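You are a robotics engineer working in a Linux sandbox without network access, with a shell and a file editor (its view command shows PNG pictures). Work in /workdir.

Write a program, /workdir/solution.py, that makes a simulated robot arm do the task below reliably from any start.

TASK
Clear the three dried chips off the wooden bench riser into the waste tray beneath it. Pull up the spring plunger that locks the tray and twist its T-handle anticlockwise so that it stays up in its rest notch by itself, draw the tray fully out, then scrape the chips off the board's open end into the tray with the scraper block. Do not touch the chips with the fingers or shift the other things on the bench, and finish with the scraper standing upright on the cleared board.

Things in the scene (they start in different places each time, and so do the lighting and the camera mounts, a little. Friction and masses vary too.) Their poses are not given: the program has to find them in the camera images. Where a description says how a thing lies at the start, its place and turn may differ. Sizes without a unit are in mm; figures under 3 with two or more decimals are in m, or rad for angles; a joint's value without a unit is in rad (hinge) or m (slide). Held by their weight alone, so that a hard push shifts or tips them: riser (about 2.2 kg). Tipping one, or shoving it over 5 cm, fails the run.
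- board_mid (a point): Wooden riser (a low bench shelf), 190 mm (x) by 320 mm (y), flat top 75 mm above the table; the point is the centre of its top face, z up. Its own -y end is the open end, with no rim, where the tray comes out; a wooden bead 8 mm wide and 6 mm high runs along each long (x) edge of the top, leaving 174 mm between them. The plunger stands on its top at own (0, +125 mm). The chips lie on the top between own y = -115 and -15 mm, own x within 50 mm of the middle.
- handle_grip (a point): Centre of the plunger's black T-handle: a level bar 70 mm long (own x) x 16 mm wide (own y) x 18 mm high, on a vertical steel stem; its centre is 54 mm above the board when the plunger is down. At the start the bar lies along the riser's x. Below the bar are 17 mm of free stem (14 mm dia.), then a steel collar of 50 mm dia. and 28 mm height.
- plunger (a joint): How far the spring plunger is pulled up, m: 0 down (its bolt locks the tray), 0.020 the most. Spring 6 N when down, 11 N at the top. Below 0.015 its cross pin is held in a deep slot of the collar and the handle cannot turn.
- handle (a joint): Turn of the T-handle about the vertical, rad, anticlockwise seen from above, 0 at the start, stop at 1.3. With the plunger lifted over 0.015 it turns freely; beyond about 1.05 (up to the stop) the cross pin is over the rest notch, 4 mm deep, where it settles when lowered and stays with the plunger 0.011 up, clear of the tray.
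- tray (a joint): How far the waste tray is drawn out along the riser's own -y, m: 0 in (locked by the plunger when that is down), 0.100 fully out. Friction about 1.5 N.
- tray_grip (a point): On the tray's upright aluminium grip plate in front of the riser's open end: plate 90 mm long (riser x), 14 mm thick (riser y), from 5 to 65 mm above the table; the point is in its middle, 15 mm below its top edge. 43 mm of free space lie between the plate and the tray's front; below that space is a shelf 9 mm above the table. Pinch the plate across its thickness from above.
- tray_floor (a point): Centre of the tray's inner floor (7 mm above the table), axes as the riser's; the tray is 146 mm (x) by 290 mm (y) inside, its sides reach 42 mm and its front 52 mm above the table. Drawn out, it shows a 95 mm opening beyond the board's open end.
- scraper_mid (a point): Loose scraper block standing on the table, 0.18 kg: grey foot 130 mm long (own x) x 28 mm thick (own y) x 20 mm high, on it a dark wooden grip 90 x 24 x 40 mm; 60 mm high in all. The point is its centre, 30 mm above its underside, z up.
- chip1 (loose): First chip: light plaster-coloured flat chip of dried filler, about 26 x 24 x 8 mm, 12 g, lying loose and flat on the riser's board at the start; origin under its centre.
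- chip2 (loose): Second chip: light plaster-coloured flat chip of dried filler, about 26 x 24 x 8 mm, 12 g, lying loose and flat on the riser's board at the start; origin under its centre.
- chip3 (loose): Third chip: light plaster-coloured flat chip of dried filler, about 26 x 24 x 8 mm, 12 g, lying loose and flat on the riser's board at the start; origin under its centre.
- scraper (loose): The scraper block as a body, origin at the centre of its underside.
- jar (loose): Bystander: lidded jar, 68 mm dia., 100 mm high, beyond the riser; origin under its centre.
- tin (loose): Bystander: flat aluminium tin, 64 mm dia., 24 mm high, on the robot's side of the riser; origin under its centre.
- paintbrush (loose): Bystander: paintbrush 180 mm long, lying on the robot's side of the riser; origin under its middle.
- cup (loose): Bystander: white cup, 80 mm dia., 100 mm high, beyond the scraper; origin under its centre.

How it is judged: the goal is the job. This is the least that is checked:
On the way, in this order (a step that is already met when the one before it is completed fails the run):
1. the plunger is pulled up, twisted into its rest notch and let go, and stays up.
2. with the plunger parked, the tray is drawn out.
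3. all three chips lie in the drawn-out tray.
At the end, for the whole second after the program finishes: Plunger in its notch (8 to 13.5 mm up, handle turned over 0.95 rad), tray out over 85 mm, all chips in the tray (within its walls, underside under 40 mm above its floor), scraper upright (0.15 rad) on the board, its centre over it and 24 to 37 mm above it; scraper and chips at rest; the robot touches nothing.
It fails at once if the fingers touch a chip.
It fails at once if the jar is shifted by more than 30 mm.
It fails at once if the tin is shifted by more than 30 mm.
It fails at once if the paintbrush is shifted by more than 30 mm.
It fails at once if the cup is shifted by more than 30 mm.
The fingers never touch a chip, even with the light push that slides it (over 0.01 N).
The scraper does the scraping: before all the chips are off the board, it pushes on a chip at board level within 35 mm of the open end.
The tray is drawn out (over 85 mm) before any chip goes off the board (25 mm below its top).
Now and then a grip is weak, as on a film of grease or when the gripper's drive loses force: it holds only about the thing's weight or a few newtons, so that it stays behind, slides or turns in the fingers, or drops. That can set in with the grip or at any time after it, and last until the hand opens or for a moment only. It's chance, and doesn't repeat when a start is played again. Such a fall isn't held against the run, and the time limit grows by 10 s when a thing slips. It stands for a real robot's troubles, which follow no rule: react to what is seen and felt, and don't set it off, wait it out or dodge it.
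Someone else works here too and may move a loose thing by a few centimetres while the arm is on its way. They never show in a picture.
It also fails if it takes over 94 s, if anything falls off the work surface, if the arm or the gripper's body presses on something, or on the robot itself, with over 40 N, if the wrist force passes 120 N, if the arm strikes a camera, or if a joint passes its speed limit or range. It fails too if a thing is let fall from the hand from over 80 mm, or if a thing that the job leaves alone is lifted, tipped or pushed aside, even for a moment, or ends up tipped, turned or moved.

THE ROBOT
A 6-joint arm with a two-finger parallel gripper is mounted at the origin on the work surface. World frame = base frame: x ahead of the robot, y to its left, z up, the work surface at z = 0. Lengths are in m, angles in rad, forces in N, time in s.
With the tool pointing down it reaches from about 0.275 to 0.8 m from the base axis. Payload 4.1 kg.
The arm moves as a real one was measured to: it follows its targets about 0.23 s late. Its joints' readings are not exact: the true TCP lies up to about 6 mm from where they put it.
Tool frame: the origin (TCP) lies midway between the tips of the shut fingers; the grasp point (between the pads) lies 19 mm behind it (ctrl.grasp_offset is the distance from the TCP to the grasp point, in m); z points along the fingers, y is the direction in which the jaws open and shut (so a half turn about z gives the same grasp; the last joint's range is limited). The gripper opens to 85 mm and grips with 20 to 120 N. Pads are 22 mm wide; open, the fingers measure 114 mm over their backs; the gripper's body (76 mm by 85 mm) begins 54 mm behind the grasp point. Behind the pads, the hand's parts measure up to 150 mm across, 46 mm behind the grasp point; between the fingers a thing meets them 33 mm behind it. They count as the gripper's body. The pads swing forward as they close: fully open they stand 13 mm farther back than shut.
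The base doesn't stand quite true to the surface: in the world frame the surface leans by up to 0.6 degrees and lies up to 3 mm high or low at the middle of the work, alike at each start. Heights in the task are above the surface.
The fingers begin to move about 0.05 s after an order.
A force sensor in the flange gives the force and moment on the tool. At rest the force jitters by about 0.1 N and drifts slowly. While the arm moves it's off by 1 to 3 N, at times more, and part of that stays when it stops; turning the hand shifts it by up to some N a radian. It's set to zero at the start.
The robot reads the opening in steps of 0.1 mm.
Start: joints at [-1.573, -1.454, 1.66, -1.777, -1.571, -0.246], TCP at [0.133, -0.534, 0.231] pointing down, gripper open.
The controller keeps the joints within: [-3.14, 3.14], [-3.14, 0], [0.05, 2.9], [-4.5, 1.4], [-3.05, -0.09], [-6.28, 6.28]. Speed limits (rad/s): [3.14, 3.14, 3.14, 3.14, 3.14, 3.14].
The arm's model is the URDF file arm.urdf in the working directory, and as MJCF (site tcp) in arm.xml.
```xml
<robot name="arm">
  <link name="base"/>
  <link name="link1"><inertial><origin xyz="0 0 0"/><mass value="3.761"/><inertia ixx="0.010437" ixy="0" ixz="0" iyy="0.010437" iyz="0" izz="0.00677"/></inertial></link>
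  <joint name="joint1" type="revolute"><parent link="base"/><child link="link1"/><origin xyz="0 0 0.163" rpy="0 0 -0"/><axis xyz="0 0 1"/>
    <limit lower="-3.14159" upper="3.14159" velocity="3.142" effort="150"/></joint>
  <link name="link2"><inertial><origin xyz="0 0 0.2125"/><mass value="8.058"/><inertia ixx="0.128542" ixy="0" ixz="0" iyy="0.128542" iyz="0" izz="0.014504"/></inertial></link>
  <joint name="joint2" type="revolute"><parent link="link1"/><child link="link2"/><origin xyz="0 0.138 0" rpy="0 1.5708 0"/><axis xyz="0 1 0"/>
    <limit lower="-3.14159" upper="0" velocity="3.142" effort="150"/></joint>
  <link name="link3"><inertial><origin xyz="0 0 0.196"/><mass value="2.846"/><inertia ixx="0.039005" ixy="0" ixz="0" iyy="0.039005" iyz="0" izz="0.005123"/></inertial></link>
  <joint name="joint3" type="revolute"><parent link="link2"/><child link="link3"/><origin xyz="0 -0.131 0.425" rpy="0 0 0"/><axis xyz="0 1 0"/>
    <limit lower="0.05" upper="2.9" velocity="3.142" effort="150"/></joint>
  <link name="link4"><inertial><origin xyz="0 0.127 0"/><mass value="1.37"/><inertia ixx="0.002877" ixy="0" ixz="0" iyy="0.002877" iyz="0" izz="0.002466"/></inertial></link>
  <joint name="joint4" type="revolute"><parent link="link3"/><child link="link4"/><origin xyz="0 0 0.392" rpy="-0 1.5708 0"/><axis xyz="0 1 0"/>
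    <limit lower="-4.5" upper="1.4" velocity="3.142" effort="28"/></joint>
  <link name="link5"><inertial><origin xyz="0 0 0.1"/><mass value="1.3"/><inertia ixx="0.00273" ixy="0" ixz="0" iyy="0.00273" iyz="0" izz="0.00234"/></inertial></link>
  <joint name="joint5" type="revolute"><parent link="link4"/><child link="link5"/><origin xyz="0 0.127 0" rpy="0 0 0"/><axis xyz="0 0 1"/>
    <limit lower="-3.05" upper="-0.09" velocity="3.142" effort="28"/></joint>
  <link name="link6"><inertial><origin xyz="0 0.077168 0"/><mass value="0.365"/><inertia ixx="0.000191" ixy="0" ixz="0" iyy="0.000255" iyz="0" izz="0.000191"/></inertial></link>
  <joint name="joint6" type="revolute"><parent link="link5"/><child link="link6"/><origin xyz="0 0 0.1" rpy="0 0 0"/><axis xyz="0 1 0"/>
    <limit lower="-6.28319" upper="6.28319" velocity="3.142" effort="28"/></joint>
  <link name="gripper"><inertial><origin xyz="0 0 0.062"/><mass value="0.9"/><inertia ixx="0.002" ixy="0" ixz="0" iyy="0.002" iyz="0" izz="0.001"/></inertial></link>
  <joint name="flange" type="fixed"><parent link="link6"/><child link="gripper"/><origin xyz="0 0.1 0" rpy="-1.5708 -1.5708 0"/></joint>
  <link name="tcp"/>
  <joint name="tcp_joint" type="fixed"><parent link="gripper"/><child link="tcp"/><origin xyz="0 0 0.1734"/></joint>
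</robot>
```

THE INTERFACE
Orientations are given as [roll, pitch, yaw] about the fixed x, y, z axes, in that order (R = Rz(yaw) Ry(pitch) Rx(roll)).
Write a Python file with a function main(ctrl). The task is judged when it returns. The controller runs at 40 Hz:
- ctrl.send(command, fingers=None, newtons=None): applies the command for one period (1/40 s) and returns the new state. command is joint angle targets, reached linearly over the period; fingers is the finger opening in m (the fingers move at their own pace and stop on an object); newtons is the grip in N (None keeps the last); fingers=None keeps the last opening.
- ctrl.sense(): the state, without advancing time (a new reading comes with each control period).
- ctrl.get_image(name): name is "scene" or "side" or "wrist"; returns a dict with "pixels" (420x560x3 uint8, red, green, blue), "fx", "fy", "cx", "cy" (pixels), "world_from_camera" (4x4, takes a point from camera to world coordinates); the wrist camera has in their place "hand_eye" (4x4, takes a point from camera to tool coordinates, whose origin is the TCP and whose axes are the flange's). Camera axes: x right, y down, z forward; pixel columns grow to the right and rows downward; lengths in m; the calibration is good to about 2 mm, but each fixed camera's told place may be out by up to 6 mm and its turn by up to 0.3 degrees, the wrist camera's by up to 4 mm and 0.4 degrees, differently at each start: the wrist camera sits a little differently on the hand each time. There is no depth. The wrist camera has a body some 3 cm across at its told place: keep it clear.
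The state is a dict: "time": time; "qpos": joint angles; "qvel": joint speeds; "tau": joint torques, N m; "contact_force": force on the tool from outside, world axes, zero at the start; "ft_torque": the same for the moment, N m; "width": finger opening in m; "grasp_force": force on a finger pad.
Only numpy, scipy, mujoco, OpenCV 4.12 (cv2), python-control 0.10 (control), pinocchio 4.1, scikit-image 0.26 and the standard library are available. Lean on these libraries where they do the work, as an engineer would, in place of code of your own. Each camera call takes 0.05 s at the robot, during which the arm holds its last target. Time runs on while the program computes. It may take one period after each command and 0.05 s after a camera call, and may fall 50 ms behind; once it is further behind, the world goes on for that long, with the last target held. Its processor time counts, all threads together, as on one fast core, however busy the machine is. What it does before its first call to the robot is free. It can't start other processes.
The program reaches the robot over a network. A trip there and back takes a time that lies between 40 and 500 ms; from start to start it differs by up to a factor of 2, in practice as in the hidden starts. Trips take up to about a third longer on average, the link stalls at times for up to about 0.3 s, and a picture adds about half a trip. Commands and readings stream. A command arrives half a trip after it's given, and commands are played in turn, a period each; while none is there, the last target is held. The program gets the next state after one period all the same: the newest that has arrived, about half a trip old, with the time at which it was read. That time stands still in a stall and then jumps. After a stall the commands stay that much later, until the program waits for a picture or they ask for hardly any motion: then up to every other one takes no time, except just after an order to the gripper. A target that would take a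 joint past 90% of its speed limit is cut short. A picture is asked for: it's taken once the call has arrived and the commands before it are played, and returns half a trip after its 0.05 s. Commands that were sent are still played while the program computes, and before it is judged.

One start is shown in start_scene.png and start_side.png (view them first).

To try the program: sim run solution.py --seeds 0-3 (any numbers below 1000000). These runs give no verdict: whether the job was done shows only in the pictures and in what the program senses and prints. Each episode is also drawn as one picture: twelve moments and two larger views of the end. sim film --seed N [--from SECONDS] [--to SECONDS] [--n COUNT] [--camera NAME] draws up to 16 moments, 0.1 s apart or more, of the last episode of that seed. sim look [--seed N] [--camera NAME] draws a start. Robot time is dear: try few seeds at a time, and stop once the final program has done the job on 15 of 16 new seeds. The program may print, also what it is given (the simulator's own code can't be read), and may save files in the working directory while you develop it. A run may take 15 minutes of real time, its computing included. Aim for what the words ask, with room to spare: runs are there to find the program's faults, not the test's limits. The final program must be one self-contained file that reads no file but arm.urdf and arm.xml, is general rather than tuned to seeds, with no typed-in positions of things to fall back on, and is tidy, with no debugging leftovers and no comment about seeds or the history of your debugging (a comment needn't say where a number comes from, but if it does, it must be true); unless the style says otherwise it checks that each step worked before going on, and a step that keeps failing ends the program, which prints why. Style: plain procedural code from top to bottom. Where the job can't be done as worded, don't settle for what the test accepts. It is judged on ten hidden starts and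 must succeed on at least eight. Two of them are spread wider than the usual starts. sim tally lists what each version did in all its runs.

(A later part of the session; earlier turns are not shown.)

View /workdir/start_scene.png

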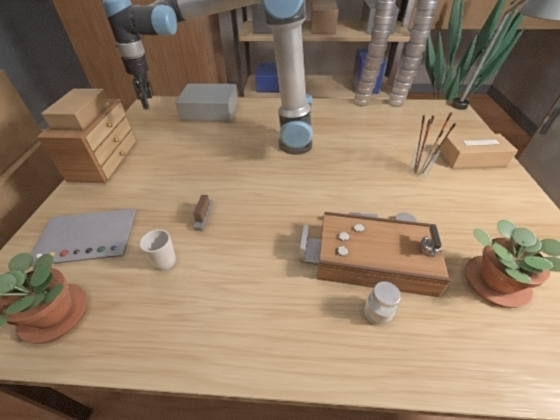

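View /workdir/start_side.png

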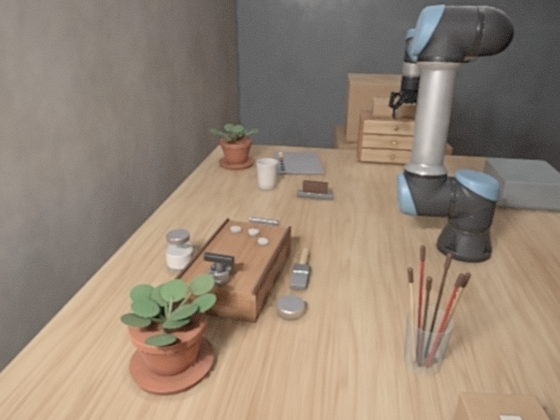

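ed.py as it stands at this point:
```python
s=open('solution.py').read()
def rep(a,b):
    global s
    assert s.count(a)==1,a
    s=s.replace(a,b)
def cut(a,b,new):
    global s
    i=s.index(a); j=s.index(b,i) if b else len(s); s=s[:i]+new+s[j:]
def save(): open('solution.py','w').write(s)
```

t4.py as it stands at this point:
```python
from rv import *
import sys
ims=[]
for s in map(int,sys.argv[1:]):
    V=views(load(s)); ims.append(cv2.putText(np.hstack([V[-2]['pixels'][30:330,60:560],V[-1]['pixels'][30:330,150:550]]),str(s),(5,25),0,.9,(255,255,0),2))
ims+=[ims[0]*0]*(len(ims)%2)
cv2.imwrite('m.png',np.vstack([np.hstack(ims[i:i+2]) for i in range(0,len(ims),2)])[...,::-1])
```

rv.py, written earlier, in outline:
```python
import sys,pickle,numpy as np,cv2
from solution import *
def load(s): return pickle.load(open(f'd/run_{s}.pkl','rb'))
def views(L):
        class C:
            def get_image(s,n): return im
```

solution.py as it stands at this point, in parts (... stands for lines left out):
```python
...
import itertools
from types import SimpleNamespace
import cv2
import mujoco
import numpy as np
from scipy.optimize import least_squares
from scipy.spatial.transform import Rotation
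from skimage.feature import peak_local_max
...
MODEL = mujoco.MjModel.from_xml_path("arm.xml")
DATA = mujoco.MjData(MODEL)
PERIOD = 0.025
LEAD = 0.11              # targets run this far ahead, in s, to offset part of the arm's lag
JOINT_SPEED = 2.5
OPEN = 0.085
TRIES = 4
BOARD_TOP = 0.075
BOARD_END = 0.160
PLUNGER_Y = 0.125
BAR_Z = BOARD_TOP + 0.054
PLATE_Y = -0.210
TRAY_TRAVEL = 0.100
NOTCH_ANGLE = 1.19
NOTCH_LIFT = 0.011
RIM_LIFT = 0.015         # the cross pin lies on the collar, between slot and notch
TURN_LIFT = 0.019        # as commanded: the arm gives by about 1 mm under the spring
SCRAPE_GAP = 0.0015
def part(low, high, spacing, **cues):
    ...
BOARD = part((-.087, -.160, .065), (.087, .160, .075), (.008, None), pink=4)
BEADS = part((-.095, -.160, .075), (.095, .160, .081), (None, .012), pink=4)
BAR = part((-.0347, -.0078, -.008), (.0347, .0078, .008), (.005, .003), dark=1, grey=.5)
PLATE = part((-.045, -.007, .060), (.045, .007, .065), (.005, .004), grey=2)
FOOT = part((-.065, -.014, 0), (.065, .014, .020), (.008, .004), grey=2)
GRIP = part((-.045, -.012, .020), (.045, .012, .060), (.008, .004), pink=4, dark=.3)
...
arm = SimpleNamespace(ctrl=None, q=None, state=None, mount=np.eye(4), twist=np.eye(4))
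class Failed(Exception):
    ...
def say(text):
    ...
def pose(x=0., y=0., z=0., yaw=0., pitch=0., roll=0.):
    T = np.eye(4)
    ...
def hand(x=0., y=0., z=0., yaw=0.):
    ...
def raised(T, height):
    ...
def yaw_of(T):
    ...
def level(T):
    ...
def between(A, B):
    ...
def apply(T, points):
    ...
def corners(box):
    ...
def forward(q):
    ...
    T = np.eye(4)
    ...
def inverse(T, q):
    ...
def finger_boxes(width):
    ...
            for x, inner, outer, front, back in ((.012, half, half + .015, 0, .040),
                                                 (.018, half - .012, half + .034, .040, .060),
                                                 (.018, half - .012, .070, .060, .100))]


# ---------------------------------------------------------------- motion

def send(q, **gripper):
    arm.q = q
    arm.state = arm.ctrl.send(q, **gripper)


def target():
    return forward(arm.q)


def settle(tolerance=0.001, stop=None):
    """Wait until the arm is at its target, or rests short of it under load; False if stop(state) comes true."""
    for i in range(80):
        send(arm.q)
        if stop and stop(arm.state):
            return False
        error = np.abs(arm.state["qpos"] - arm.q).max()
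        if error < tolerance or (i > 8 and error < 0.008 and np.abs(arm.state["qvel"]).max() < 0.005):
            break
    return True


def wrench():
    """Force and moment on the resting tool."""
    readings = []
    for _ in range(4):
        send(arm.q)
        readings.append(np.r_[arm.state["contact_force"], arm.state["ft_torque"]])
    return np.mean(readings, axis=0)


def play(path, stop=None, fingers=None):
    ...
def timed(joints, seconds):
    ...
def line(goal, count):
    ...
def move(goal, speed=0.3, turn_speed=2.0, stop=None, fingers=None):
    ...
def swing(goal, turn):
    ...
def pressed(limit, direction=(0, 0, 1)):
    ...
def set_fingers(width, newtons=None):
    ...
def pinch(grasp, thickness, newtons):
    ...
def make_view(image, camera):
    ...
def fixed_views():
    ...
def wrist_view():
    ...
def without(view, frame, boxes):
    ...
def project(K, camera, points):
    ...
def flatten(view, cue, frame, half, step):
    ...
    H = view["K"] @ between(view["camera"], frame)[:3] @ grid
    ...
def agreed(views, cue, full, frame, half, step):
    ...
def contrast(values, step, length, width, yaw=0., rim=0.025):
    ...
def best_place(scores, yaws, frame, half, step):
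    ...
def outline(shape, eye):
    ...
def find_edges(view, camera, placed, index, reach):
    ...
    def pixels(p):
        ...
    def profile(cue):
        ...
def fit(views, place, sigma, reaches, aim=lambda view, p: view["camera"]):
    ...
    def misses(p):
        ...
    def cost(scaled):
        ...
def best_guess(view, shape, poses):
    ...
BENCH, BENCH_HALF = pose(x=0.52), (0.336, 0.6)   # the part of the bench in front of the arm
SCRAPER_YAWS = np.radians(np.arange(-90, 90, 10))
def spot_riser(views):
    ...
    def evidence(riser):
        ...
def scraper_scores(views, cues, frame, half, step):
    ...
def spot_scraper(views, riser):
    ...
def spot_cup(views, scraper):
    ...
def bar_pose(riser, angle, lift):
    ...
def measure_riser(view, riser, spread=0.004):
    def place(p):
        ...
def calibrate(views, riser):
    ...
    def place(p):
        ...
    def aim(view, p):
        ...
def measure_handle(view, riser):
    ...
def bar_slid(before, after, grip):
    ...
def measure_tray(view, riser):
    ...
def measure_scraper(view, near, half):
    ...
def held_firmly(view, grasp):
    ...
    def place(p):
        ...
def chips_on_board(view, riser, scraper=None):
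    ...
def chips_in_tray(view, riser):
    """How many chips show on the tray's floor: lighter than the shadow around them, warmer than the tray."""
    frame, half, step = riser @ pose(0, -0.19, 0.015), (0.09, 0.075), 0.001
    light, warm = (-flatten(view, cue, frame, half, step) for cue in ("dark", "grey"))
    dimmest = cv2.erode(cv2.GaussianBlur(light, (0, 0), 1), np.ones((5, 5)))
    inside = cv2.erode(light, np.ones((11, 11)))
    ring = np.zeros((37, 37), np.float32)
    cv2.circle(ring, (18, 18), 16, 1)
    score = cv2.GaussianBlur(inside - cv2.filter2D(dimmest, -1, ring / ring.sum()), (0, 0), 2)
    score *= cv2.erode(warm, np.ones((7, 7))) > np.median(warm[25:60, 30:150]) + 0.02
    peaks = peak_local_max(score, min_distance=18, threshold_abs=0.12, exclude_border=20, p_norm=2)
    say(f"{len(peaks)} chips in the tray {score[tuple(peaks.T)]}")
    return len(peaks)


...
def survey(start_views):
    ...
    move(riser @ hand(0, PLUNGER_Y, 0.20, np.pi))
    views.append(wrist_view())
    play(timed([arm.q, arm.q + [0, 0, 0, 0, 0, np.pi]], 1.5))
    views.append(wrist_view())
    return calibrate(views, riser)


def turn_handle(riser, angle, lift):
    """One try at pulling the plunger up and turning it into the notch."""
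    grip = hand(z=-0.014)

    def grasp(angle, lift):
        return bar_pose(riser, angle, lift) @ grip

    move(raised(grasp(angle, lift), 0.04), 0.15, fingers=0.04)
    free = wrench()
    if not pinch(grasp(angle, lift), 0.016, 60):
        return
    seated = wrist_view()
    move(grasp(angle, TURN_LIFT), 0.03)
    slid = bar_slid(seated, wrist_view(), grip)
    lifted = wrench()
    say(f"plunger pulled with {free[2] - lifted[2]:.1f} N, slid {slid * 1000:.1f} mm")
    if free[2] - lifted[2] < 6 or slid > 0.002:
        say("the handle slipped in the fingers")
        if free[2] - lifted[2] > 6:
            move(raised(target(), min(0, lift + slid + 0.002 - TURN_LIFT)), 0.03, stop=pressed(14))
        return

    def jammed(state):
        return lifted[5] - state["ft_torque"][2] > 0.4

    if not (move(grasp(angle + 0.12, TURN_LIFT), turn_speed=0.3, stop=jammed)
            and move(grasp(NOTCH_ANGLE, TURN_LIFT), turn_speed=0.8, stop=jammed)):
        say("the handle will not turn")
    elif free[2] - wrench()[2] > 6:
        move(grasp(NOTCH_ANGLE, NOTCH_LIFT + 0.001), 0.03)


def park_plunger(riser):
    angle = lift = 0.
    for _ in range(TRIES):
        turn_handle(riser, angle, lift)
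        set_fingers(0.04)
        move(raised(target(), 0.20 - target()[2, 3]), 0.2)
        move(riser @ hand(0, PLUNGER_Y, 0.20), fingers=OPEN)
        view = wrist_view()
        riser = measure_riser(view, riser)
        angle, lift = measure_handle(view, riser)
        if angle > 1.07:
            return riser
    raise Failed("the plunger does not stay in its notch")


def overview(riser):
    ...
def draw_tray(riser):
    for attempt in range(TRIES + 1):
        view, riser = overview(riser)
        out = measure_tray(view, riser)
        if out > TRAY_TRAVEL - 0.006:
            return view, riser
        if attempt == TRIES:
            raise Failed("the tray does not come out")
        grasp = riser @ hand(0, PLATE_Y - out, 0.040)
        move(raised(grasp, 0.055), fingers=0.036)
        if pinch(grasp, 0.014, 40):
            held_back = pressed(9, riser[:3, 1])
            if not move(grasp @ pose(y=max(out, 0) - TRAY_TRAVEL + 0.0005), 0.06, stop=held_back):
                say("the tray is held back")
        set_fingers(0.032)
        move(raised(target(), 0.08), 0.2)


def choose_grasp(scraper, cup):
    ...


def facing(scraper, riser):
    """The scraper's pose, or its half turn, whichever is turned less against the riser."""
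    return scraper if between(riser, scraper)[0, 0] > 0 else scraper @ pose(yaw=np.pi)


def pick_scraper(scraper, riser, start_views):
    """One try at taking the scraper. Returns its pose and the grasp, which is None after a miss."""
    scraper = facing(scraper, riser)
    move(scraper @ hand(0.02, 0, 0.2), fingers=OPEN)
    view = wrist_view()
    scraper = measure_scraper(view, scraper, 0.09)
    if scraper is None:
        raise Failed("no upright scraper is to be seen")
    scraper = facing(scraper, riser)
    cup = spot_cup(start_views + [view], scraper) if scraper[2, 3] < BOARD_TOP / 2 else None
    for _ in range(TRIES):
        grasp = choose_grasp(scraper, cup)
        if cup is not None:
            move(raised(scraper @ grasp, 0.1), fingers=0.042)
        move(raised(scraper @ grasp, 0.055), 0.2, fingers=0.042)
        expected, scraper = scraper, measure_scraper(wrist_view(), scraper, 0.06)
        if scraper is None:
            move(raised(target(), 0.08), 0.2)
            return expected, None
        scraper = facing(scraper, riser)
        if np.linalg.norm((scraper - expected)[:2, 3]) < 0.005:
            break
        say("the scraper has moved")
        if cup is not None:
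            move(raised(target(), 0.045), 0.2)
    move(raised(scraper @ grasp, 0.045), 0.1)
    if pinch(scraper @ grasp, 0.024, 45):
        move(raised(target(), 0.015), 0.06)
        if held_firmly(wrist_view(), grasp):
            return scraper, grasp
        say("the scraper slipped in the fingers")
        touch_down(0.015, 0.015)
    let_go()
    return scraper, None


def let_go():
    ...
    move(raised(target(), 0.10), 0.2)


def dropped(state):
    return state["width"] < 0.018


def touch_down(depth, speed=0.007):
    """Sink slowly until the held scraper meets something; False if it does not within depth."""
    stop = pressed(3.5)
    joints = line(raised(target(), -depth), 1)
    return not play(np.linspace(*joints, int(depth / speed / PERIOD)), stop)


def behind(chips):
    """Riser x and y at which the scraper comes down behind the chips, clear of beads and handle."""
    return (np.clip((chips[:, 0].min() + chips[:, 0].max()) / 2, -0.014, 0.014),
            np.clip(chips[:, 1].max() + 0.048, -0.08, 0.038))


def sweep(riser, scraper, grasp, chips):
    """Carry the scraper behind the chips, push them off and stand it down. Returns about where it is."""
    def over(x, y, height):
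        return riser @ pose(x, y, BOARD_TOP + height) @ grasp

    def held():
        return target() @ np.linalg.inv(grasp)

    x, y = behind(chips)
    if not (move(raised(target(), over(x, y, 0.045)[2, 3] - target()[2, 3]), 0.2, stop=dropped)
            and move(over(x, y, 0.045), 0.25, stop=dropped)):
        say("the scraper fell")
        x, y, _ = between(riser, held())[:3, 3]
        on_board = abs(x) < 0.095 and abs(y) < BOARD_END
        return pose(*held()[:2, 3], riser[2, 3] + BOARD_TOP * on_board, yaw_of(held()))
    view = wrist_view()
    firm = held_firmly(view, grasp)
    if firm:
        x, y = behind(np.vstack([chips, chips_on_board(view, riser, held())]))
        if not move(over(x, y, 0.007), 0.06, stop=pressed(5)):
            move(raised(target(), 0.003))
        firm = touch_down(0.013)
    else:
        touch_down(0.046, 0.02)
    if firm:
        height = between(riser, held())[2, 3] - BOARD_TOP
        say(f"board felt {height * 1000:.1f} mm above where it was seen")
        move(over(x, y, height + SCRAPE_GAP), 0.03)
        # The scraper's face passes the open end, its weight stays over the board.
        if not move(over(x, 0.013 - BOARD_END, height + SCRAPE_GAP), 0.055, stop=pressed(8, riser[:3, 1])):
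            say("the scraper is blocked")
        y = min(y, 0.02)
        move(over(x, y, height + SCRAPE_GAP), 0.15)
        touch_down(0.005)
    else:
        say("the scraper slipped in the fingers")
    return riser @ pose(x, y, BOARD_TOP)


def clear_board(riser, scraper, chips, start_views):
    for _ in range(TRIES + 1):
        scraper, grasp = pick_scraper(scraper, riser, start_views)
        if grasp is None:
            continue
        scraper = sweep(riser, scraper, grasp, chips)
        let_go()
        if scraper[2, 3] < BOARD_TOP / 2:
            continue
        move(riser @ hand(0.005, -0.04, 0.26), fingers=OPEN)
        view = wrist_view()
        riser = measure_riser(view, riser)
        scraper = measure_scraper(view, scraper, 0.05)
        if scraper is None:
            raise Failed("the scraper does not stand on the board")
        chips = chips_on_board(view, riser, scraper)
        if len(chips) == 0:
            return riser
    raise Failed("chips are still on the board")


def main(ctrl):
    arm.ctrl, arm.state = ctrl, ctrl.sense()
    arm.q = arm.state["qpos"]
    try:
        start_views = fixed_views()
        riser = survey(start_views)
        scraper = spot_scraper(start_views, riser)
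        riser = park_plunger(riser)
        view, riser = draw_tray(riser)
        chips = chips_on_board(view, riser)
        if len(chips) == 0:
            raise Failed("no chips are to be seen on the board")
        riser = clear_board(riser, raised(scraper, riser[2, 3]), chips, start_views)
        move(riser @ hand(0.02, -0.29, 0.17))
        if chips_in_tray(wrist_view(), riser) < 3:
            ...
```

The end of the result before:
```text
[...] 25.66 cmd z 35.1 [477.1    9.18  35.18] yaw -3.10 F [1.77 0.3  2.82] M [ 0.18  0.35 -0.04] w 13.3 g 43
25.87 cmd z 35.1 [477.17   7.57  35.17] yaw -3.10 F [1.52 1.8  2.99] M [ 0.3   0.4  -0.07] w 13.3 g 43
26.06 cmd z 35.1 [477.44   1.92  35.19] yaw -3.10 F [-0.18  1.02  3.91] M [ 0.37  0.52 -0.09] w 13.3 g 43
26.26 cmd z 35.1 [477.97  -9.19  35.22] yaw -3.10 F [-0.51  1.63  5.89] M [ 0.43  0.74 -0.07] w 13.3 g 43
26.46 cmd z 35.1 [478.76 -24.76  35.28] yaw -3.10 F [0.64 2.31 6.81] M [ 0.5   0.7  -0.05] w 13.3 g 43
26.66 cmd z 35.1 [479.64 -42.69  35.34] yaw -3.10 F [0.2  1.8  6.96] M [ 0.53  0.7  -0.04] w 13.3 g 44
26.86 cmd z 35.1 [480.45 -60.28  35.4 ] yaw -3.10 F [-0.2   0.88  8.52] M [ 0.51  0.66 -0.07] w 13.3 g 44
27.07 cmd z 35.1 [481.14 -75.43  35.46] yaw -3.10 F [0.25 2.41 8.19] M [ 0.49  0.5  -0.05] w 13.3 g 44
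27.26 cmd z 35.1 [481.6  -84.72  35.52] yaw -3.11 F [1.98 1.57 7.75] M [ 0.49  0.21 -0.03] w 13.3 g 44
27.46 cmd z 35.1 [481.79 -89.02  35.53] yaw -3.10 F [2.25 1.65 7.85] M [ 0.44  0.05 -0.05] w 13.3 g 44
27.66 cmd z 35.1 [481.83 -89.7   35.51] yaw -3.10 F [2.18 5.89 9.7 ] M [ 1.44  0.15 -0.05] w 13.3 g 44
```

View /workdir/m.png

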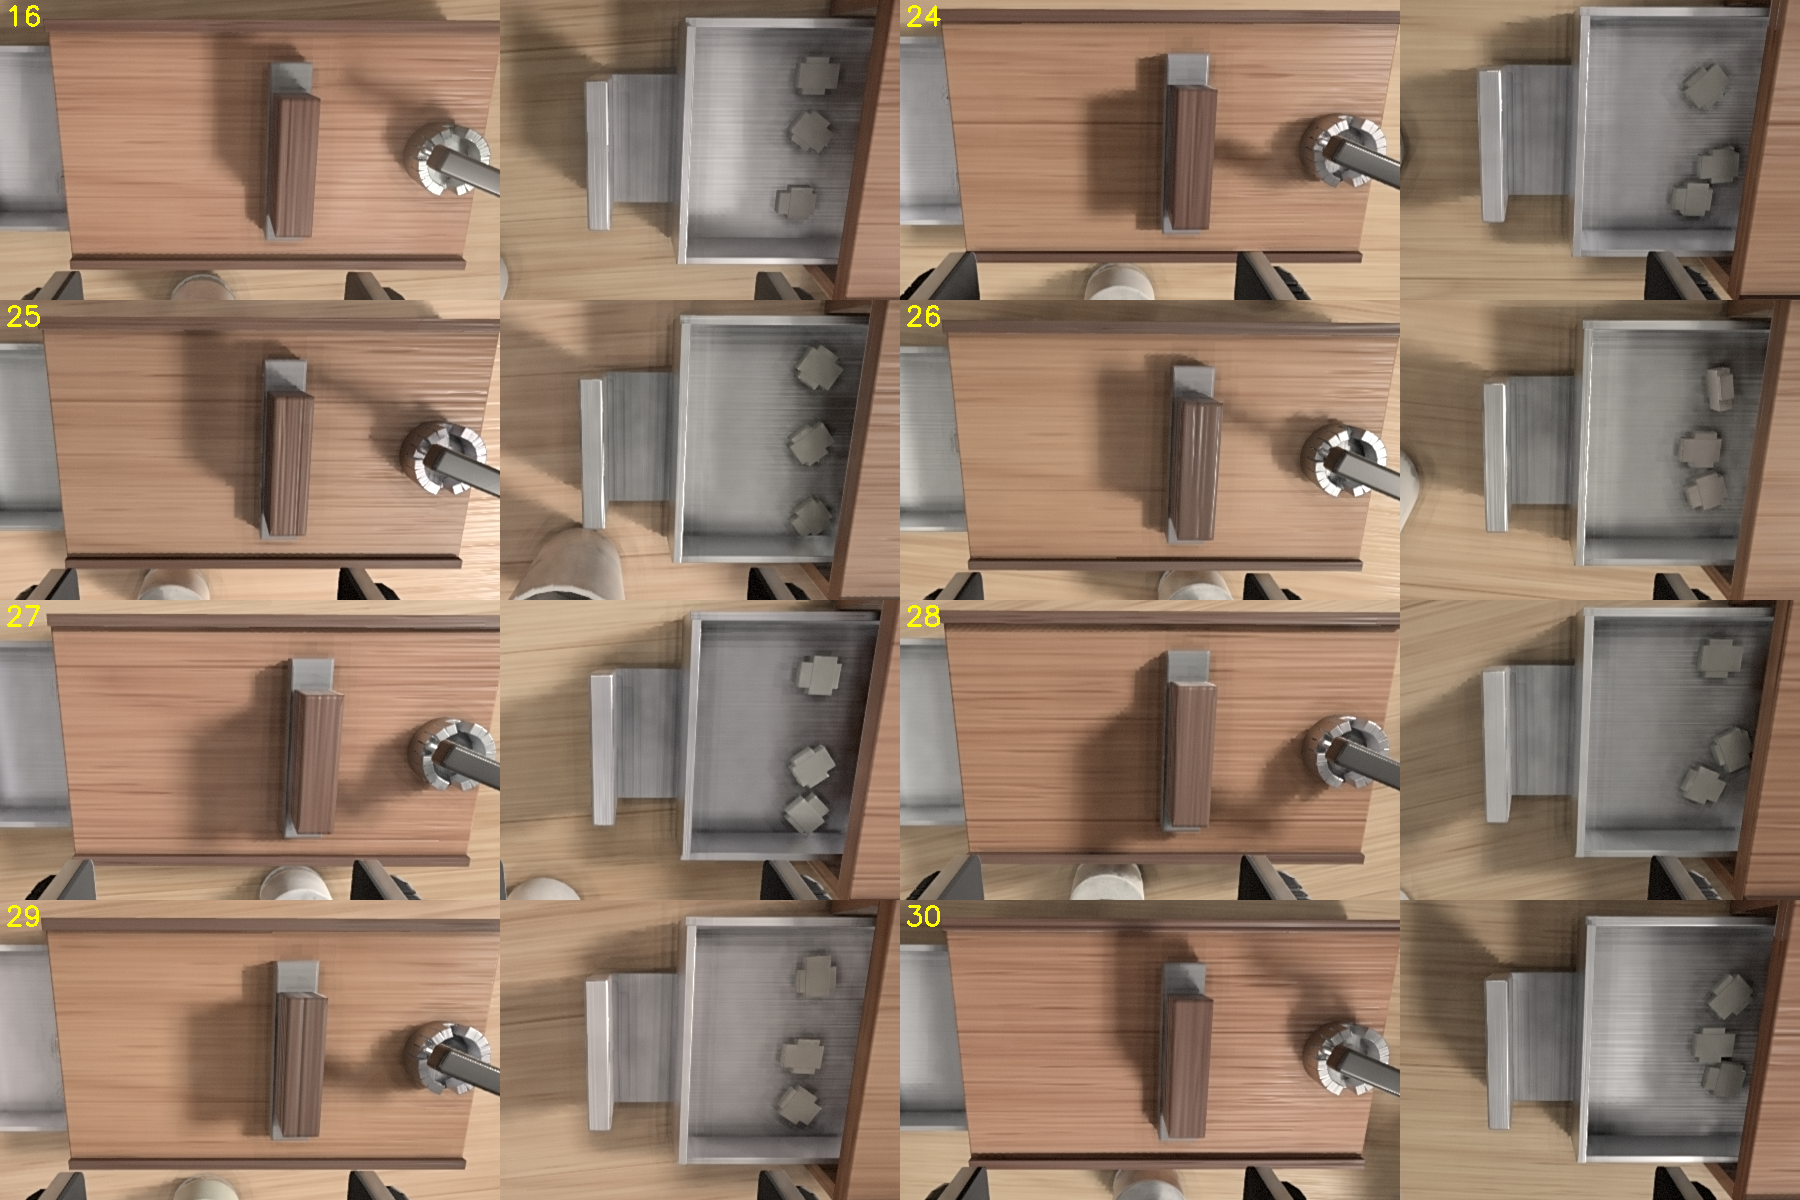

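```bash
cd /workdir; python - <<'E'
from ed import *
cut("def send(","def target",'''def send(q, **gripper):
    arm.q = q
    arm.state = arm.ctrl.send(q, **gripper)


def fresh_state():
    """Hold still until a new reading arrives; in a stall of the link the old one repeats."""
    old = arm.state["time"]
    for _ in range(40):
        send(arm.q)
        if arm.state["time"] > old:
            break
    return arm.state


''')
rep('''    readings = []
    for _ in range(4):
        send(arm.q)
        readings.append(np.r_[arm.state["contact_force"], arm.state["ft_torque"]])
    return np.mean(readings, axis=0)
''','''    states = [fresh_state() for _ in range(4)]
    return np.mean([np.r_[state["contact_force"], state["ft_torque"]] for state in states], axis=0)
''')
rep('''        send(arm.q)
        widths.append(arm.state["width"])
''','''        widths.append(fresh_state()["width"])
''')
rep('''    for i in range(80):
        send(arm.q)
        if stop''','''    for i in range(80):
        fresh_state()
        if stop''')
rep('''        grasp = riser @ hand(0, PLATE_Y - out, 0.040)
        move(raised(grasp, 0.055), fingers=0.036)''','''        # A shallow pinch keeps the wide parts of the hand above whatever stands near.
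        grasp = riser @ hand(0, PLATE_Y - out, 0.052)
        move(raised(grasp, 0.045), fingers=0.036)''')
rep("set_fingers(0.032)","set_fingers(0.028)")
rep('''    say(f"{len(peaks)} chips in the tray {score[tuple(peaks.T)]}")
''','')
rep("(0.09, 0.075)","(0.086, 0.075)")
save()
E
cat > fault.py <<'E'

import sys as _sys
_send = send
_f = dict(on=False, done=False, n=0)
def send(q, **g):
    names=[]; fr=_sys._getframe()
    while fr: names.append(fr.f_code.co_name); fr=fr.f_back
    T=forward(q); w=arm.state['width']; held=arm.state['grasp_force']>20
    if g.get('fingers') is not None: _f['on']=False
    elif not _f['done'] and held and 'play' in names:
        go=None
        if 'turn_handle' in names:
            _f.setdefault('T0',T); d=between(_f['T0'],T)
            if FAULT=='pull' and -d[2,3]>.008: go=(.018,None)
            if FAULT=='blip' and -d[2,3]>.018: go=(.0175,2)
            if FAULT=='twist' and abs(yaw_of(d))>.5: go=(.03,None)
        if 'pick_scraper' in names and FAULT=='lift': go=(.027,None)
        if 'sweep' in names:
            _f.setdefault('S0',T); d=T[:3,3]-_f['S0'][:3,3]
            if FAULT=='drop' and d[2]>.04: go=(.028,10)
            if FAULT=='slide' and d[1]>.3: go=(.0245,1)
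            if FAULT=='sweep' and d[2]<.065 and d[1]>.1 and 'touch_down' not in names and _f.get('td'): go=(.0265,None)
            if 'touch_down' in names: _f['td']=True
        if go: _f.update(done=True,on=True,n=go[1]); g['fingers']=go[0]; say('FAULT '+FAULT)
    elif _f['on'] and _f['n'] is not None:
        _f['n']-=1
        if _f['n']<=0: g['fingers']=0; _f['on']=False
    _send(q,**g)
E
cat > runf.sh <<'E'
cd /workdir; (cat solution.py; echo "FAULT='$2'"; cat fault.py hook.py) > devf.py; sim run devf.py --seeds $1 > d/out.txt 2>&1; cat d/out.txt >> d/allf.txt
awk '/^seed [0-9]+:/{s=$2; sub(":","",s)} /TAG/{print s,$2}' d/out.txt | while read s t; do mv d/r_$t.pkl d/run_$s.pkl; done; grep -v -e TAG -e printed d/out.txt
E
bash runf.sh 31 pull; bash runf.sh 32 twist; bash runf.sh 33 lift; bash runf.sh 34 drop; bash runf.sh 35 slide
```

```text
seed 31: ran (74.0 s, 0.78 s of it while the program computed)
  peaks (forces smoothed over 0.04 s; joint_speed as a share of its limit): {'wrist_N': 18.29, 'joint_speed': 0.77}; upsets: ['scraper was moved 18 mm at 32.9 s']
      7.5 s  camera offset [-2.1  2.5  0.5] mm, tool turn -0.010 rad, match [0.67 0.94 0.82]
     11.3 s  FAULT pull
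     12.5 s  plunger pulled with 0.3 N, slid 16.8 mm
     12.5 s  the handle slipped in the fingers
     14.8 s  handle at 0.00 rad, match 0.89
     19.6 s  plunger pulled with 10.8 N, slid -0.0 mm
     27.0 s  handle at 1.19 rad, match 0.71
     29.0 s  tray -1.2 mm out, match 0.52
     37.5 s  tray 97.3 mm out, match 0.52
     37.5 s  chips on the board at [[1.0, -88.0], [-40.0, -79.0], [43.0, -79.0]] mm
     39.5 s  scraper at [ 389.7 -255.     0.3] mm, match 0.68
     41.3 s  scraper at [ 390.3 -256.    -0.3] mm, match 0.81
     45.1 s  scraper in the hand: off by [ 0.5 -0.3 10.7] mm, -0.032 rad, match [0.62 0.92]
     45.1 s  the scraper slipped in the fingers
     49.5 s  scraper at [ 389.7 -255.2    0.6] mm, match 0.96
     51.3 s  scraper at [ 390.3 -256.2   -0.3] mm, match 0.88
     55.1 s  scraper in the hand: off by [ 0.  -0.5 -1.2] mm, -0.023 rad, match [1.  0.9]
     58.7 s  scraper in the hand: off by [-0.2 -0.4 -0. ] mm, -0.004 rad, match [0.38 0.8 ]
     58.7 s  chips on the board at [[2.0, -90.0], [-40.0, -81.0]] mm
     62.0 s  board felt -0.2 mm above where it was seen
     70.6 s  scraper at [614.4  11.9  73.8] mm, match 0.76
     70.6 s  chips on the board at [] mm
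     72.6 s  done
seed 31 drawn, picture: /workdir/pics/film_48_31.png
1 run
seed 32: ran (70.88 s, 0.55 s of it while the program computed)
  peaks (forces smoothed over 0.04 s; joint_speed as a share of its limit): {'wrist_N': 18.01, 'joint_speed': 0.77}
      7.7 s  camera offset [ 1.7  1.8 -0. ] mm, tool turn -0.010 rad, match [0.89 0.76 0.67]
     12.8 s  plunger pulled with 12.6 N, slid -0.0 mm
     14.5 s  FAULT twist
     19.4 s  handle at 0.69 rad, match 0.61
     24.0 s  plunger pulled with 12.2 N, slid -0.0 mm
     31.0 s  handle at 1.20 rad, match 0.61
     33.0 s  tray -0.9 mm out, match 0.57
     41.9 s  tray 99.5 mm out, match 0.50
     41.9 s  chips on the board at [[45.0, -92.0], [-41.0, -66.0], [2.0, -30.0]] mm
     44.2 s  scraper at [ 398.8 -227.4    1.6] mm, match 0.79
     46.0 s  scraper at [ 399.7 -227.4    1.2] mm, match 0.96
     49.9 s  scraper in the hand: off by [-0.1  0.3 -1.1] mm, 0.007 rad, match [0.62 0.6 ]
     54.2 s  scraper in the hand: off by [-0.   0.3 -2.1] mm, -0.024 rad, match [0.85 0.8 ]
     54.2 s  chips on the board at [[-41.0, -67.0]] mm
     57.5 s  board felt 0.6 mm above where it was seen
     67.3 s  scraper at [619.2 224.4  73.7] mm, match 0.64
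     67.3 s  chips on the board at [] mm
     69.4 s  stopped: the board is clear, but not all three chips can be made out in the tray
seed 32 drawn, picture: /workdir/pics/film_49_32.png
1 run
seed 33: ran (68.34 s, 0.97 s of it while the program computed)
  peaks (forces smoothed over 0.04 s; joint_speed as a share of its limit): {'wrist_N': 21.45, 'joint_speed': 0.77}; upsets: ['scraper was moved 18 mm at 26.6 s']
      7.6 s  camera offset [ 0.9  1.4 -0. ] mm, tool turn -0.009 rad, match [0.97 0.69 0.54]
     12.6 s  plunger pulled with 11.7 N, slid -0.0 mm
     20.0 s  handle at 1.20 rad, match 0.53
     21.9 s  tray -1.5 mm out, match 0.48
     30.6 s  tray 98.8 mm out, match 0.50
     30.6 s  chips on the board at [[49.0, -102.0], [-4.0, -75.0], [-48.0, -62.0]] mm
     32.9 s  scraper at [ 422.6 -250.8   -0.9] mm, match 0.76
     34.7 s  scraper at [ 424.  -251.    -1.4] mm, match 0.94
     37.2 s  FAULT lift
     38.5 s  scraper in the hand: off by [ 0.3 -0.  11.1] mm, -0.029 rad, match [0.54 0.92]
     38.5 s  the scraper slipped in the fingers
     42.9 s  scraper at [ 422.9 -250.9   -0.5] mm, match 0.84
     44.8 s  scraper at [ 424.  -251.1   -1.4] mm, match 0.94
     48.4 s  scraper in the hand: off by [-0.2  0.  -2.2] mm, -0.027 rad, match [0.85 1.  ]
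     52.5 s  scraper in the hand: off by [-0.1 -0.  -2.4] mm, -0.024 rad, match [0.85 1.  ]
     52.5 s  chips on the board at [[-52.0, -64.0]] mm
     55.8 s  board felt 0.2 mm above where it was seen
     64.8 s  scraper at [556.  184.   72.2] mm, match 0.87
     64.8 s  chips on the board at [] mm
     66.9 s  done
seed 33 drawn, picture: /workdir/pics/film_50_33.png
1 run
seed 34: ran (66.86 s, 0.81 s of it while the program computed)
  peaks (forces smoothed over 0.04 s; joint_speed as a share of its limit): {'wrist_N': 15.25, 'joint_speed': 0.77}
      7.2 s  camera offset [ 2.4 -1.1 -0.9] mm, tool turn -0.007 rad, match [0.76 0.85 0.67]
     11.9 s  plunger pulled with 12.1 N, slid -0.0 mm
     19.3 s  handle at 1.20 rad, match 0.71
     21.2 s  tray -1.0 mm out, match 0.55
     29.5 s  tray 98.1 mm out, match 0.48
     29.5 s  chips on the board at [[48.0, -94.0], [2.0, -90.0], [-44.0, -26.0]] mm
     31.5 s  scraper at [ 579.5 -368.1    1.2] mm, match 0.73
     33.2 s  scraper at [ 580.9 -368.6    0.4] mm, match 0.87
     36.6 s  scraper in the hand: off by [-0.5 -0.3  1.4] mm, -0.023 rad, match [0.69 0.6 ]
     36.9 s  FAULT drop
     38.2 s  the scraper fell
     40.8 s  scraper at [ 577.1 -364.4    0.4] mm, match 0.96
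     43.2 s  scraper at [ 578.  -365.2    0.3] mm, match 0.89
     46.6 s  scraper in the hand: off by [-0.5 -0.3  1.4] mm, -0.026 rad, match [0.62 0.7 ]
     50.6 s  scraper in the hand: off by [-0.2 -0.3 -1.8] mm, 0.017 rad, match [1.  0.7]
     50.6 s  chips on the board at [[2.0, -91.0], [-46.0, -28.0]] mm
     53.8 s  board felt -0.4 mm above where it was seen
     63.5 s  scraper at [635.9  92.3  73.5] mm, match 0.57
     63.5 s  chips on the board at [] mm
     65.5 s  done
seed 34 drawn, picture: /workdir/pics/film_51_34.png
1 run
seed 35: ran (55.19 s, 0.56 s of it while the program computed)
  peaks (forces smoothed over 0.04 s; joint_speed as a share of its limit): {'wrist_N': 21.52, 'joint_speed': 0.77}; upsets: ['scraper was moved 22 mm at 0.9 s']
      7.0 s  camera offset [-0.4 -0.8 -0.7] mm, tool turn -0.006 rad, match [0.7  0.91 0.6 ]
     11.6 s  plunger pulled with 10.6 N, slid -0.6 mm
     18.8 s  handle at 1.19 rad, match 0.58
     20.6 s  tray -1.3 mm out, match 0.57
     28.9 s  tray 97.6 mm out, match 0.43
     28.9 s  chips on the board at [[5.0, -75.0], [40.0, -58.0], [-41.0, -32.0]] mm
     30.9 s  scraper at [ 374.3 -385.1   -2.2] mm, match 0.75
     32.5 s  scraper at [ 375.7 -385.5   -2.5] mm, match 0.73
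     36.0 s  scraper in the hand: off by [-0.1 -0.4 -1.5] mm, -0.034 rad, match [0.69 0.9 ]
     38.4 s  FAULT slide
     40.0 s  scraper in the hand: off by [-0.1 -0.2  3.6] mm, -0.018 rad, match [0.38 0.8 ]
     40.0 s  chips on the board at [[6.0, -77.0]] mm
     42.5 s  board felt 5.1 mm above where it was seen
     51.9 s  scraper at [443.  108.9  70.6] mm, match 0.68
     51.9 s  chips on the board at [] mm
     53.8 s  done
seed 35 drawn, picture: /workdir/pics/film_52_35.png
1 run
```

```bash
cd /workdir; python rv.py 31 43 46.6 6; python t4.py 31 32 33 34 35; sim tally | tail -30
```

View /workdir/m.png

```text
43.13 cmd z 27.0 [ 390.29 -256.06   33.12] yaw 3.03 F [-1.76 -4.11  0.14] M [-0.03  0.02 -0.09] w 42.0 g 0
43.28 cmd z 27.0 [ 390.27 -256.03   28.84] yaw 3.03 F [-0.49 -3.9  -0.45] M [-0.04  0.03 -0.08] w 42.0 g 0
43.43 cmd z 27.0 [ 390.27 -256.03   27.54] yaw 3.03 F [-0.38 -4.61 -0.07] M [-0.05 -0.   -0.08] w 42.0 g 0
43.58 cmd z 27.0 [ 390.29 -256.04   27.18] yaw 3.03 F [-0.3  -4.49 -0.07] M [-0.05  0.02 -0.07] w 42.0 g 0
43.73 cmd z 27.0 [ 390.29 -256.04   27.08] yaw 3.03 F [ 0.08 -4.32 -0.2 ] M [-0.05  0.01 -0.07] w 25.0 g 0
43.88 cmd z 27.2 [ 390.37 -256.13   27.18] yaw 3.03 F [-0.16 -4.5   2.05] M [ 0.05  0.07 -0.08] w 23.4 g 45
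44.03 cmd z 32.5 [ 390.34 -256.1    27.11] yaw 3.03 F [ 0.36 -5.12  0.51] M [-0.08 -0.05 -0.07] w 23.7 g 16
44.18 cmd z 40.2 [ 390.2  -255.96   27.63] yaw 3.03 F [-0.04 -4.64 -1.53] M [-0.11  0.01 -0.07] w 23.9 g 15
44.33 cmd z 42.0 [ 390.2  -255.96   31.65] yaw 3.03 F [-0.76 -4.71 -2.13] M [-0.03  0.04 -0.08] w 23.9 g 13
44.48 cmd z 42.0 [ 390.29 -256.     37.56] yaw 3.03 F [-0.73 -3.11 -0.99] M [ 0.06  0.01 -0.07] w 23.7 g 11
44.63 cmd z 42.0 [ 390.27 -256.     40.59] yaw 3.03 F [-0.71 -4.55 -1.4 ] M [-0.01  0.03 -0.07] w 23.6 g 15
44.78 cmd z 42.0 [ 390.24 -255.98   41.57] yaw 3.03 F [-1.38 -4.61 -1.54] M [-0.04  0.02 -0.07] w 23.6 g 15
45.17 cmd z 42.0 [ 390.23 -255.99   41.95] yaw 3.03 F [-1.01 -4.62 -1.08] M [-0.09 -0.01 -0.09] w 23.6 g 15
45.32 cmd z 40.1 [ 390.23 -255.99   41.97] yaw 3.03 F [-1.21 -4.77 -1.19] M [-0.09  0.01 -0.07] w 23.6 g 15
45.47 cmd z 37.8 [ 390.29 -256.03   41.83] yaw 3.03 F [-1.47 -3.61  1.46] M [ 0.17  0.06 -0.08] w 23.6 g 15
45.62 cmd z 35.5 [ 390.37 -256.04   40.51] yaw 3.03 F [-1.02 -3.21  1.87] M [ 0.2  -0.01 -0.07] w 23.6 g 16
45.77 cmd z 33.2 [ 390.39 -256.05   38.49] yaw 3.03 F [-0.87 -3.23  1.16] M [ 0.24 -0.02 -0.07] w 23.6 g 17
45.92 cmd z 30.9 [ 390.4  -256.06   36.26] yaw 3.03 F [-0.41 -2.42  1.89] M [ 0.25 -0.   -0.07] w 23.6 g 18
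46.07 cmd z 28.6 [ 390.4  -256.05   33.96] yaw 3.03 F [-1.1  -3.44  0.9 ] M [ 0.21 -0.   -0.05] w 23.7 g 15
46.22 cmd z 27.0 [ 390.38 -256.06   31.67] yaw 3.03 F [-1.02 -3.55  1.64] M [ 0.18  0.01 -0.08] w 23.7 g 15
46.37 cmd z 27.0 [ 390.37 -256.06   29.39] yaw 3.03 F [-0.48 -3.97  1.65] M [ 0.12 -0.02 -0.09] w 23.7 g 15
46.52 cmd z 27.0 [ 390.34 -256.05   27.86] yaw 3.03 F [ 0.27 -3.1   1.59] M [ 0.07 -0.   -0.06] w 23.9 g 15
versions 1-1: 1 runs
version 2, cap1.py: 4 runs, on seeds 0-2,6; peak wrist force 1 N, highest fall 0 mm, largest shift of a thing to be left alone 0 mm
version 3, cap2.py: 16 runs, on seeds 0-15; peak wrist force 0 N, highest fall 0 mm, largest shift of a thing to be left alone 0 mm
version 4, cap3.py: 4 runs, on seeds 2,6,9,11; peak wrist force 2 N, highest fall 0 mm, largest shift of a thing to be left alone 0 mm
version 5, dev.py: 1 runs, on seeds 0; peak wrist force 19 N, highest fall 41 mm, largest shift of a thing to be left alone 0 mm
version 6, dev.py: 5 runs, on seeds 1-2,6,9,11; peak wrist force 22 N, highest fall 49 mm, largest shift of a thing to be left alone 0 mm
version 7, dev.py: 8 runs, on seeds 16-23; peak wrist force 19 N, highest fall 50 mm, largest shift of a thing to be left alone 0 mm
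version 8, dev.py: 8 runs, on seeds 16,24-30; peak wrist force 24 N, highest fall 47 mm, largest shift of a thing to be left alone 0 mm
version 9, devf.py: 1 runs, on seeds 31; peak wrist force 18 N, highest fall 44 mm, largest shift of a thing to be left alone 0 mm
version 10, devf.py: 1 runs, on seeds 32; peak wrist force 18 N, highest fall 47 mm, largest shift of a thing to be left alone 0 mm
version 11, devf.py: 1 runs, on seeds 33; peak wrist force 21 N, highest fall 47 mm, largest shift of a thing to be left alone 0 mm
version 12, devf.py: 1 runs, on seeds 34; peak wrist force 15 N, highest fall 38 mm, largest shift of a thing to be left alone 0 mm
version 13, devf.py: 1 runs, on seeds 35; peak wrist force 22 N, highest fall 43 mm, largest shift of a thing to be left alone 0 mm
The program as it stands hasn't run.
```

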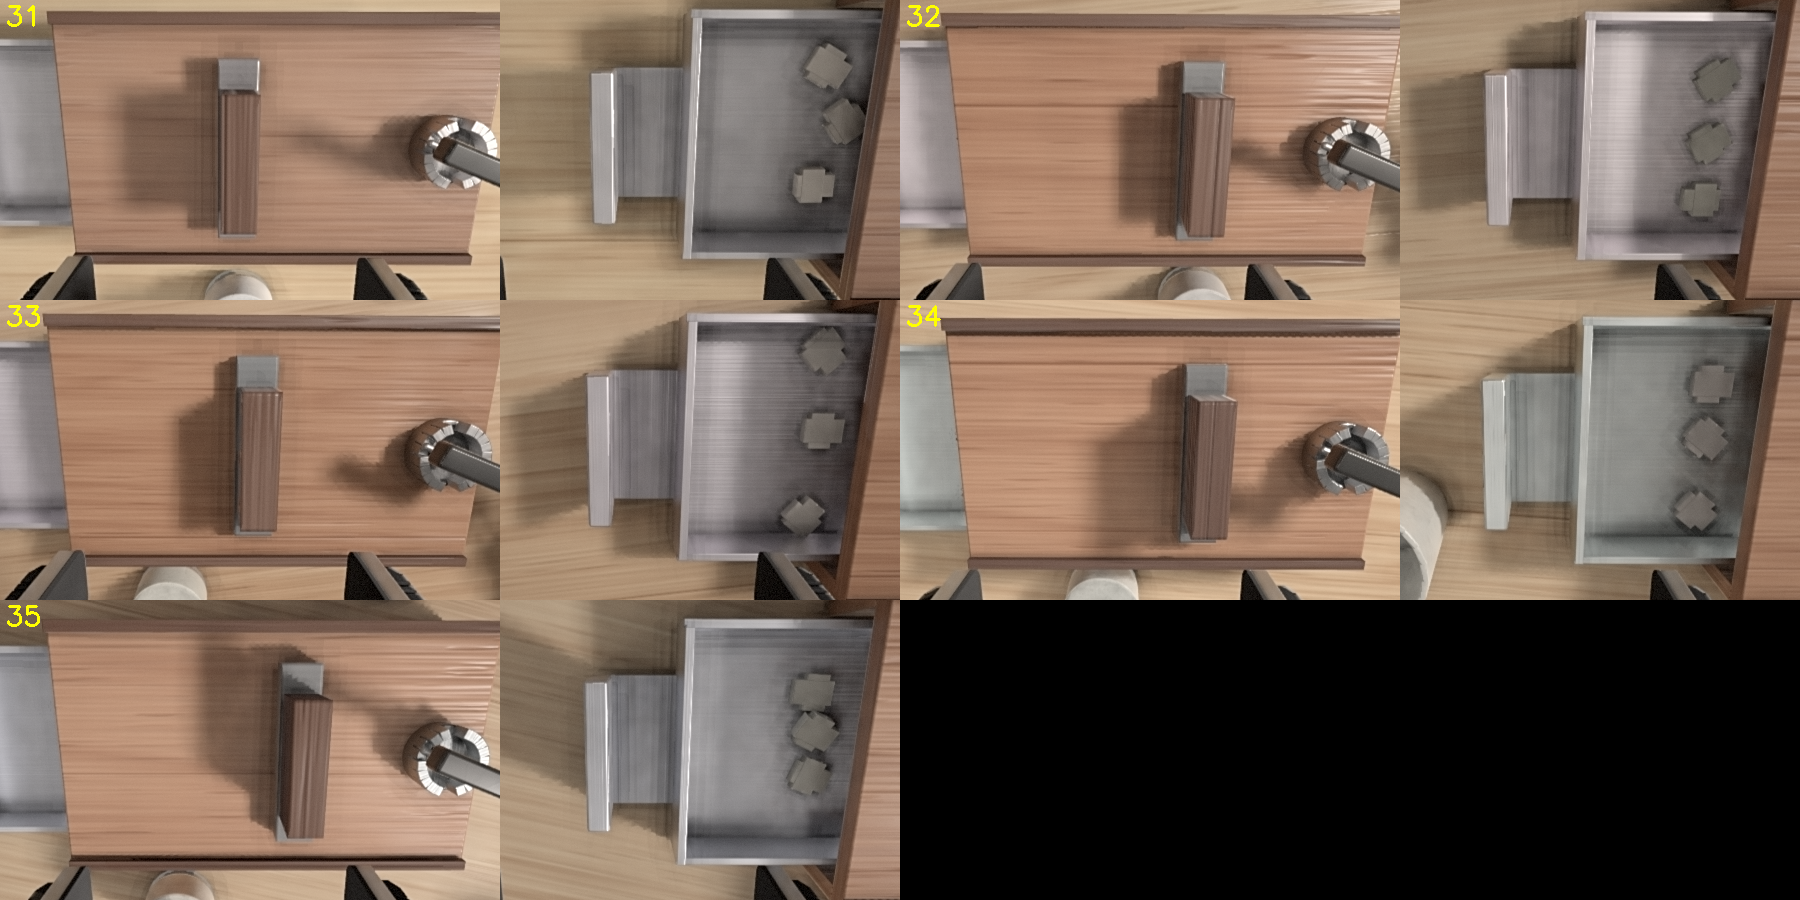

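```bash
cd /workdir; cat > t6.py <<'E'
from rv import *
import glob,sys
for s in ([int(a) for a in sys.argv[1:]] or sorted(int(f[6:-4]) for f in glob.glob('d/run_*.pkl'))):
    S=load(s)['states']; N=None; closed=False; seg=[]; segs=[]
    for q,k,st in S:
        if k.get('fingers') is not None:
            if seg: segs.append((N,seg)); seg=[]
            closed=k['fingers']==0
            if k.get('newtons'): N=k['newtons']
        if closed: seg.append((st['time'],st['grasp_force'],st['width']))
    for N,g in segs:
        g=np.array(g); 
        if not (g[:,1]>5).any(): continue
        g=g[np.argmax(g[:,1]>5)+6:]; low=g[:,1]<.8*N
        if low.any(): print(s,N,'grip %.1f-%.1f'%(g[0,0],g[-1,0]),'low %.2f-%.2f'%(g[low,0][0],g[low,0][-1]),'min %.0f'%g[:,1].min(),'w %.1f'%(g[low,2].mean()*1000))
E
python t6.py
```

```text
18 45 grip 37.6-52.1 low 38.27-38.33 min 16 w 23.7
20 45 grip 37.1-51.0 low 39.12-39.17 min 15 w 23.7
31 45 grip 43.9-46.5 low 43.98-46.54 min 11 w 23.7
35 45 grip 38.6-49.2 low 39.19-39.27 min 19 w 23.7
```

```bash
cd /workdir; python - <<'E'
from ed import *
cut("def sweep(","def main(",'''def sweep(riser, scraper, grasp, chips):
    """Carry the scraper behind the chips, push them off and stand it down.

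    Returns about where the scraper is now, and whether the stroke was made.
    """
    def over(x, y, height):
        return riser @ pose(x, y, BOARD_TOP + height) @ grasp

    def held():
        return target() @ np.linalg.inv(grasp)

    x, y = behind(chips)
    high = over(x, y, 0.045)
    if not (move(raised(target(), high[2, 3] - target()[2, 3]), 0.25, stop=dropped)
            and move(high, 0.3, stop=dropped) and move(over(x, y, 0.025), 0.1, stop=dropped)):
        say("the scraper fell")
        x, y, _ = between(riser, held())[:3, 3]
        on_board = abs(x) < 0.095 and abs(y) < BOARD_END
        return pose(*held()[:2, 3], riser[2, 3] + BOARD_TOP * on_board, yaw_of(held())), False

    view = wrist_view()
    firm = held_firmly(view, grasp)
    if firm:
        x, y = behind(np.vstack([chips, chips_on_board(view, riser, held())]))
        if not move(over(x, y, 0.007), 0.05, stop=pressed(5)):
            move(raised(target(), 0.003))
        firm = touch_down(0.013)
    else:
        touch_down(0.026, 0.02)
    if not firm:
        say("the scraper slipped in the fingers")
        return riser @ pose(x, y, BOARD_TOP), False

    board = between(riser, held())[2, 3] - BOARD_TOP
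    for gap in (SCRAPE_GAP, 2 * SCRAPE_GAP):
        move(raised(target(), over(x, y, board + gap)[2, 3] - target()[2, 3]), 0.03)
        # The scraper's face just passes the open end; its weight stays over the board.
        if move(over(x, 0.013 - BOARD_END, board + gap), 0.055, stop=pressed(8, riser[:3, 1])):
            break
        say("the scraper is held back")
    y = min(y, 0.02)
    move(over(x, y, board + gap), 0.15)
    touch_down(gap + 0.0035)
    return riser @ pose(x, y, BOARD_TOP), True


def clear_board(riser, scraper, chips, start_views):
    """Scrape until no chip is seen on the board and the scraper stands on it."""
    for _ in range(TRIES + 1):
        scraper, grasp = pick_scraper(scraper, riser, start_views)
        if grasp is None:
            continue
        scraper, swept = sweep(riser, scraper, grasp, chips)
        let_go()
        if not swept:
            continue
        move(riser @ hand(0.005, -0.04, 0.26), fingers=OPEN)
        view = wrist_view()
        riser = measure_riser(view, riser)
        scraper = measure_scraper(view, scraper, 0.05)
        if scraper is None:
            raise Failed("the scraper does not stand on the board")
        chips = chips_on_board(view, riser, scraper)
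        say(f"{len(chips)} chips left on the board")
        if len(chips) == 0:
            return riser
    raise Failed("the board could not be cleared")


''')
save()
E
cat > t7.py <<'E'
from rv import *
import glob
from skimage.feature import peak_local_max
def disc(m):
    k=np.zeros((37,37),np.float32); r=k.copy(); cv2.circle(k,(18,18),9,1,-1); cv2.circle(r,(18,18),17,1,2); return cv2.filter2D(m,-1,k/k.sum()-r/r.sum())
for s in [1,2,6,9,11]+list(range(16,36)):
    V=views(load(s)); view=V[-1]; riser=view['tool']@np.linalg.inv(hand(.02,-.27,.18) if s<24 and s!=16 else hand(.02,-.29,.17))
    frame, half, step = riser @ pose(0, -0.19, 0.015), (0.086, 0.075), 0.001
    light, warm, pink = (-flatten(view, cue, frame, half, step) for cue in ("dark", "grey","pink"))
    dimmest = cv2.erode(cv2.GaussianBlur(light, (0, 0), 1), np.ones((5, 5)))
    inside = cv2.erode(light, np.ones((11, 11)))
    ring = np.zeros((37, 37), np.float32); cv2.circle(ring, (18, 18), 16, 1)
    f1 = cv2.GaussianBlur(inside - cv2.filter2D(dimmest, -1, ring / ring.sum()), (0, 0), 2)
    floor=lambda m:np.median(m[25:60,30:140])
    tint=np.clip(np.hypot(np.clip(warm-floor(warm),0,1),2*(pink-floor(pink))),0,.15)
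    out=[]
    for sc in (f1+4*disc(tint), np.minimum(f1+.15,8*disc(tint)), disc(light)+6*disc(tint)):
        sc=sc*(cv2.erode(warm, np.ones((7, 7))) > floor(warm) + 0.02)
        p=peak_local_max(sc,min_distance=18,threshold_abs=.01,exclude_border=20,p_norm=2); out.append(str(np.r_[sc[tuple(p.T)],0,0][2:4]))
    print(s,*out)
E
python t7.py
```

```text
1 [0.48 0.  ] [0.13 0.  ] [0.61 0.  ]
2 [0.51 0.  ] [0.18 0.  ] [0.59 0.  ]
6 [0.59 0.1 ] [0.28 0.17] [0.57 0.17]
9 [0.49 0.  ] [0.34 0.  ] [0.58 0.  ]
11 [0.58 0.  ] [0.29 0.02] [0.64 0.  ]
16 [0.25 0.04] [0.11 0.1 ] [0.27 0.  ]
17 [0.67 0.  ] [0.51 0.02] [0.74 0.  ]
18 [0.63 0.03] [0.08 0.  ] [0.69 0.  ]
19 [0.44 0.  ] [0.3  0.13] [0.53 0.  ]
20 [0.29 0.  ] [0.24 0.  ] [0.41 0.  ]
21 [0.5 0. ] [0.2  0.06] [0.47 0.  ]
22 [0.58 0.  ] [0.37 0.1 ] [0.69 0.  ]
23 [0.59 0.  ] [0.46 0.  ] [0.67 0.  ]
24 [0.41 0.  ] [0.25 0.04] [0.48 0.  ]
25 [0.41 0.  ] [0.31 0.  ] [0.55 0.  ]
26 [0.31 0.  ] [0.19 0.  ] [0.46 0.  ]
27 [0.64 0.13] [0.24 0.14] [0.7  0.22]
28 [0.41 0.11] [0.11 0.07] [0.51 0.14]
29 [0.39 0.  ] [0.27 0.  ] [0.47 0.  ]
30 [0.36 0.  ] [0.21 0.09] [0.37 0.  ]
31 [0.45 0.  ] [0.23 0.  ] [0.56 0.  ]
32 [0.52 0.  ] [0.22 0.  ] [0.6 0. ]
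33 [0.51 0.05] [0.2  0.09] [0.6  0.11]
34 [0.52 0.  ] [0.42 0.09] [0.57 0.  ]
35 [0.52 0.  ] [0.39 0.  ] [0.58 0.  ]
```

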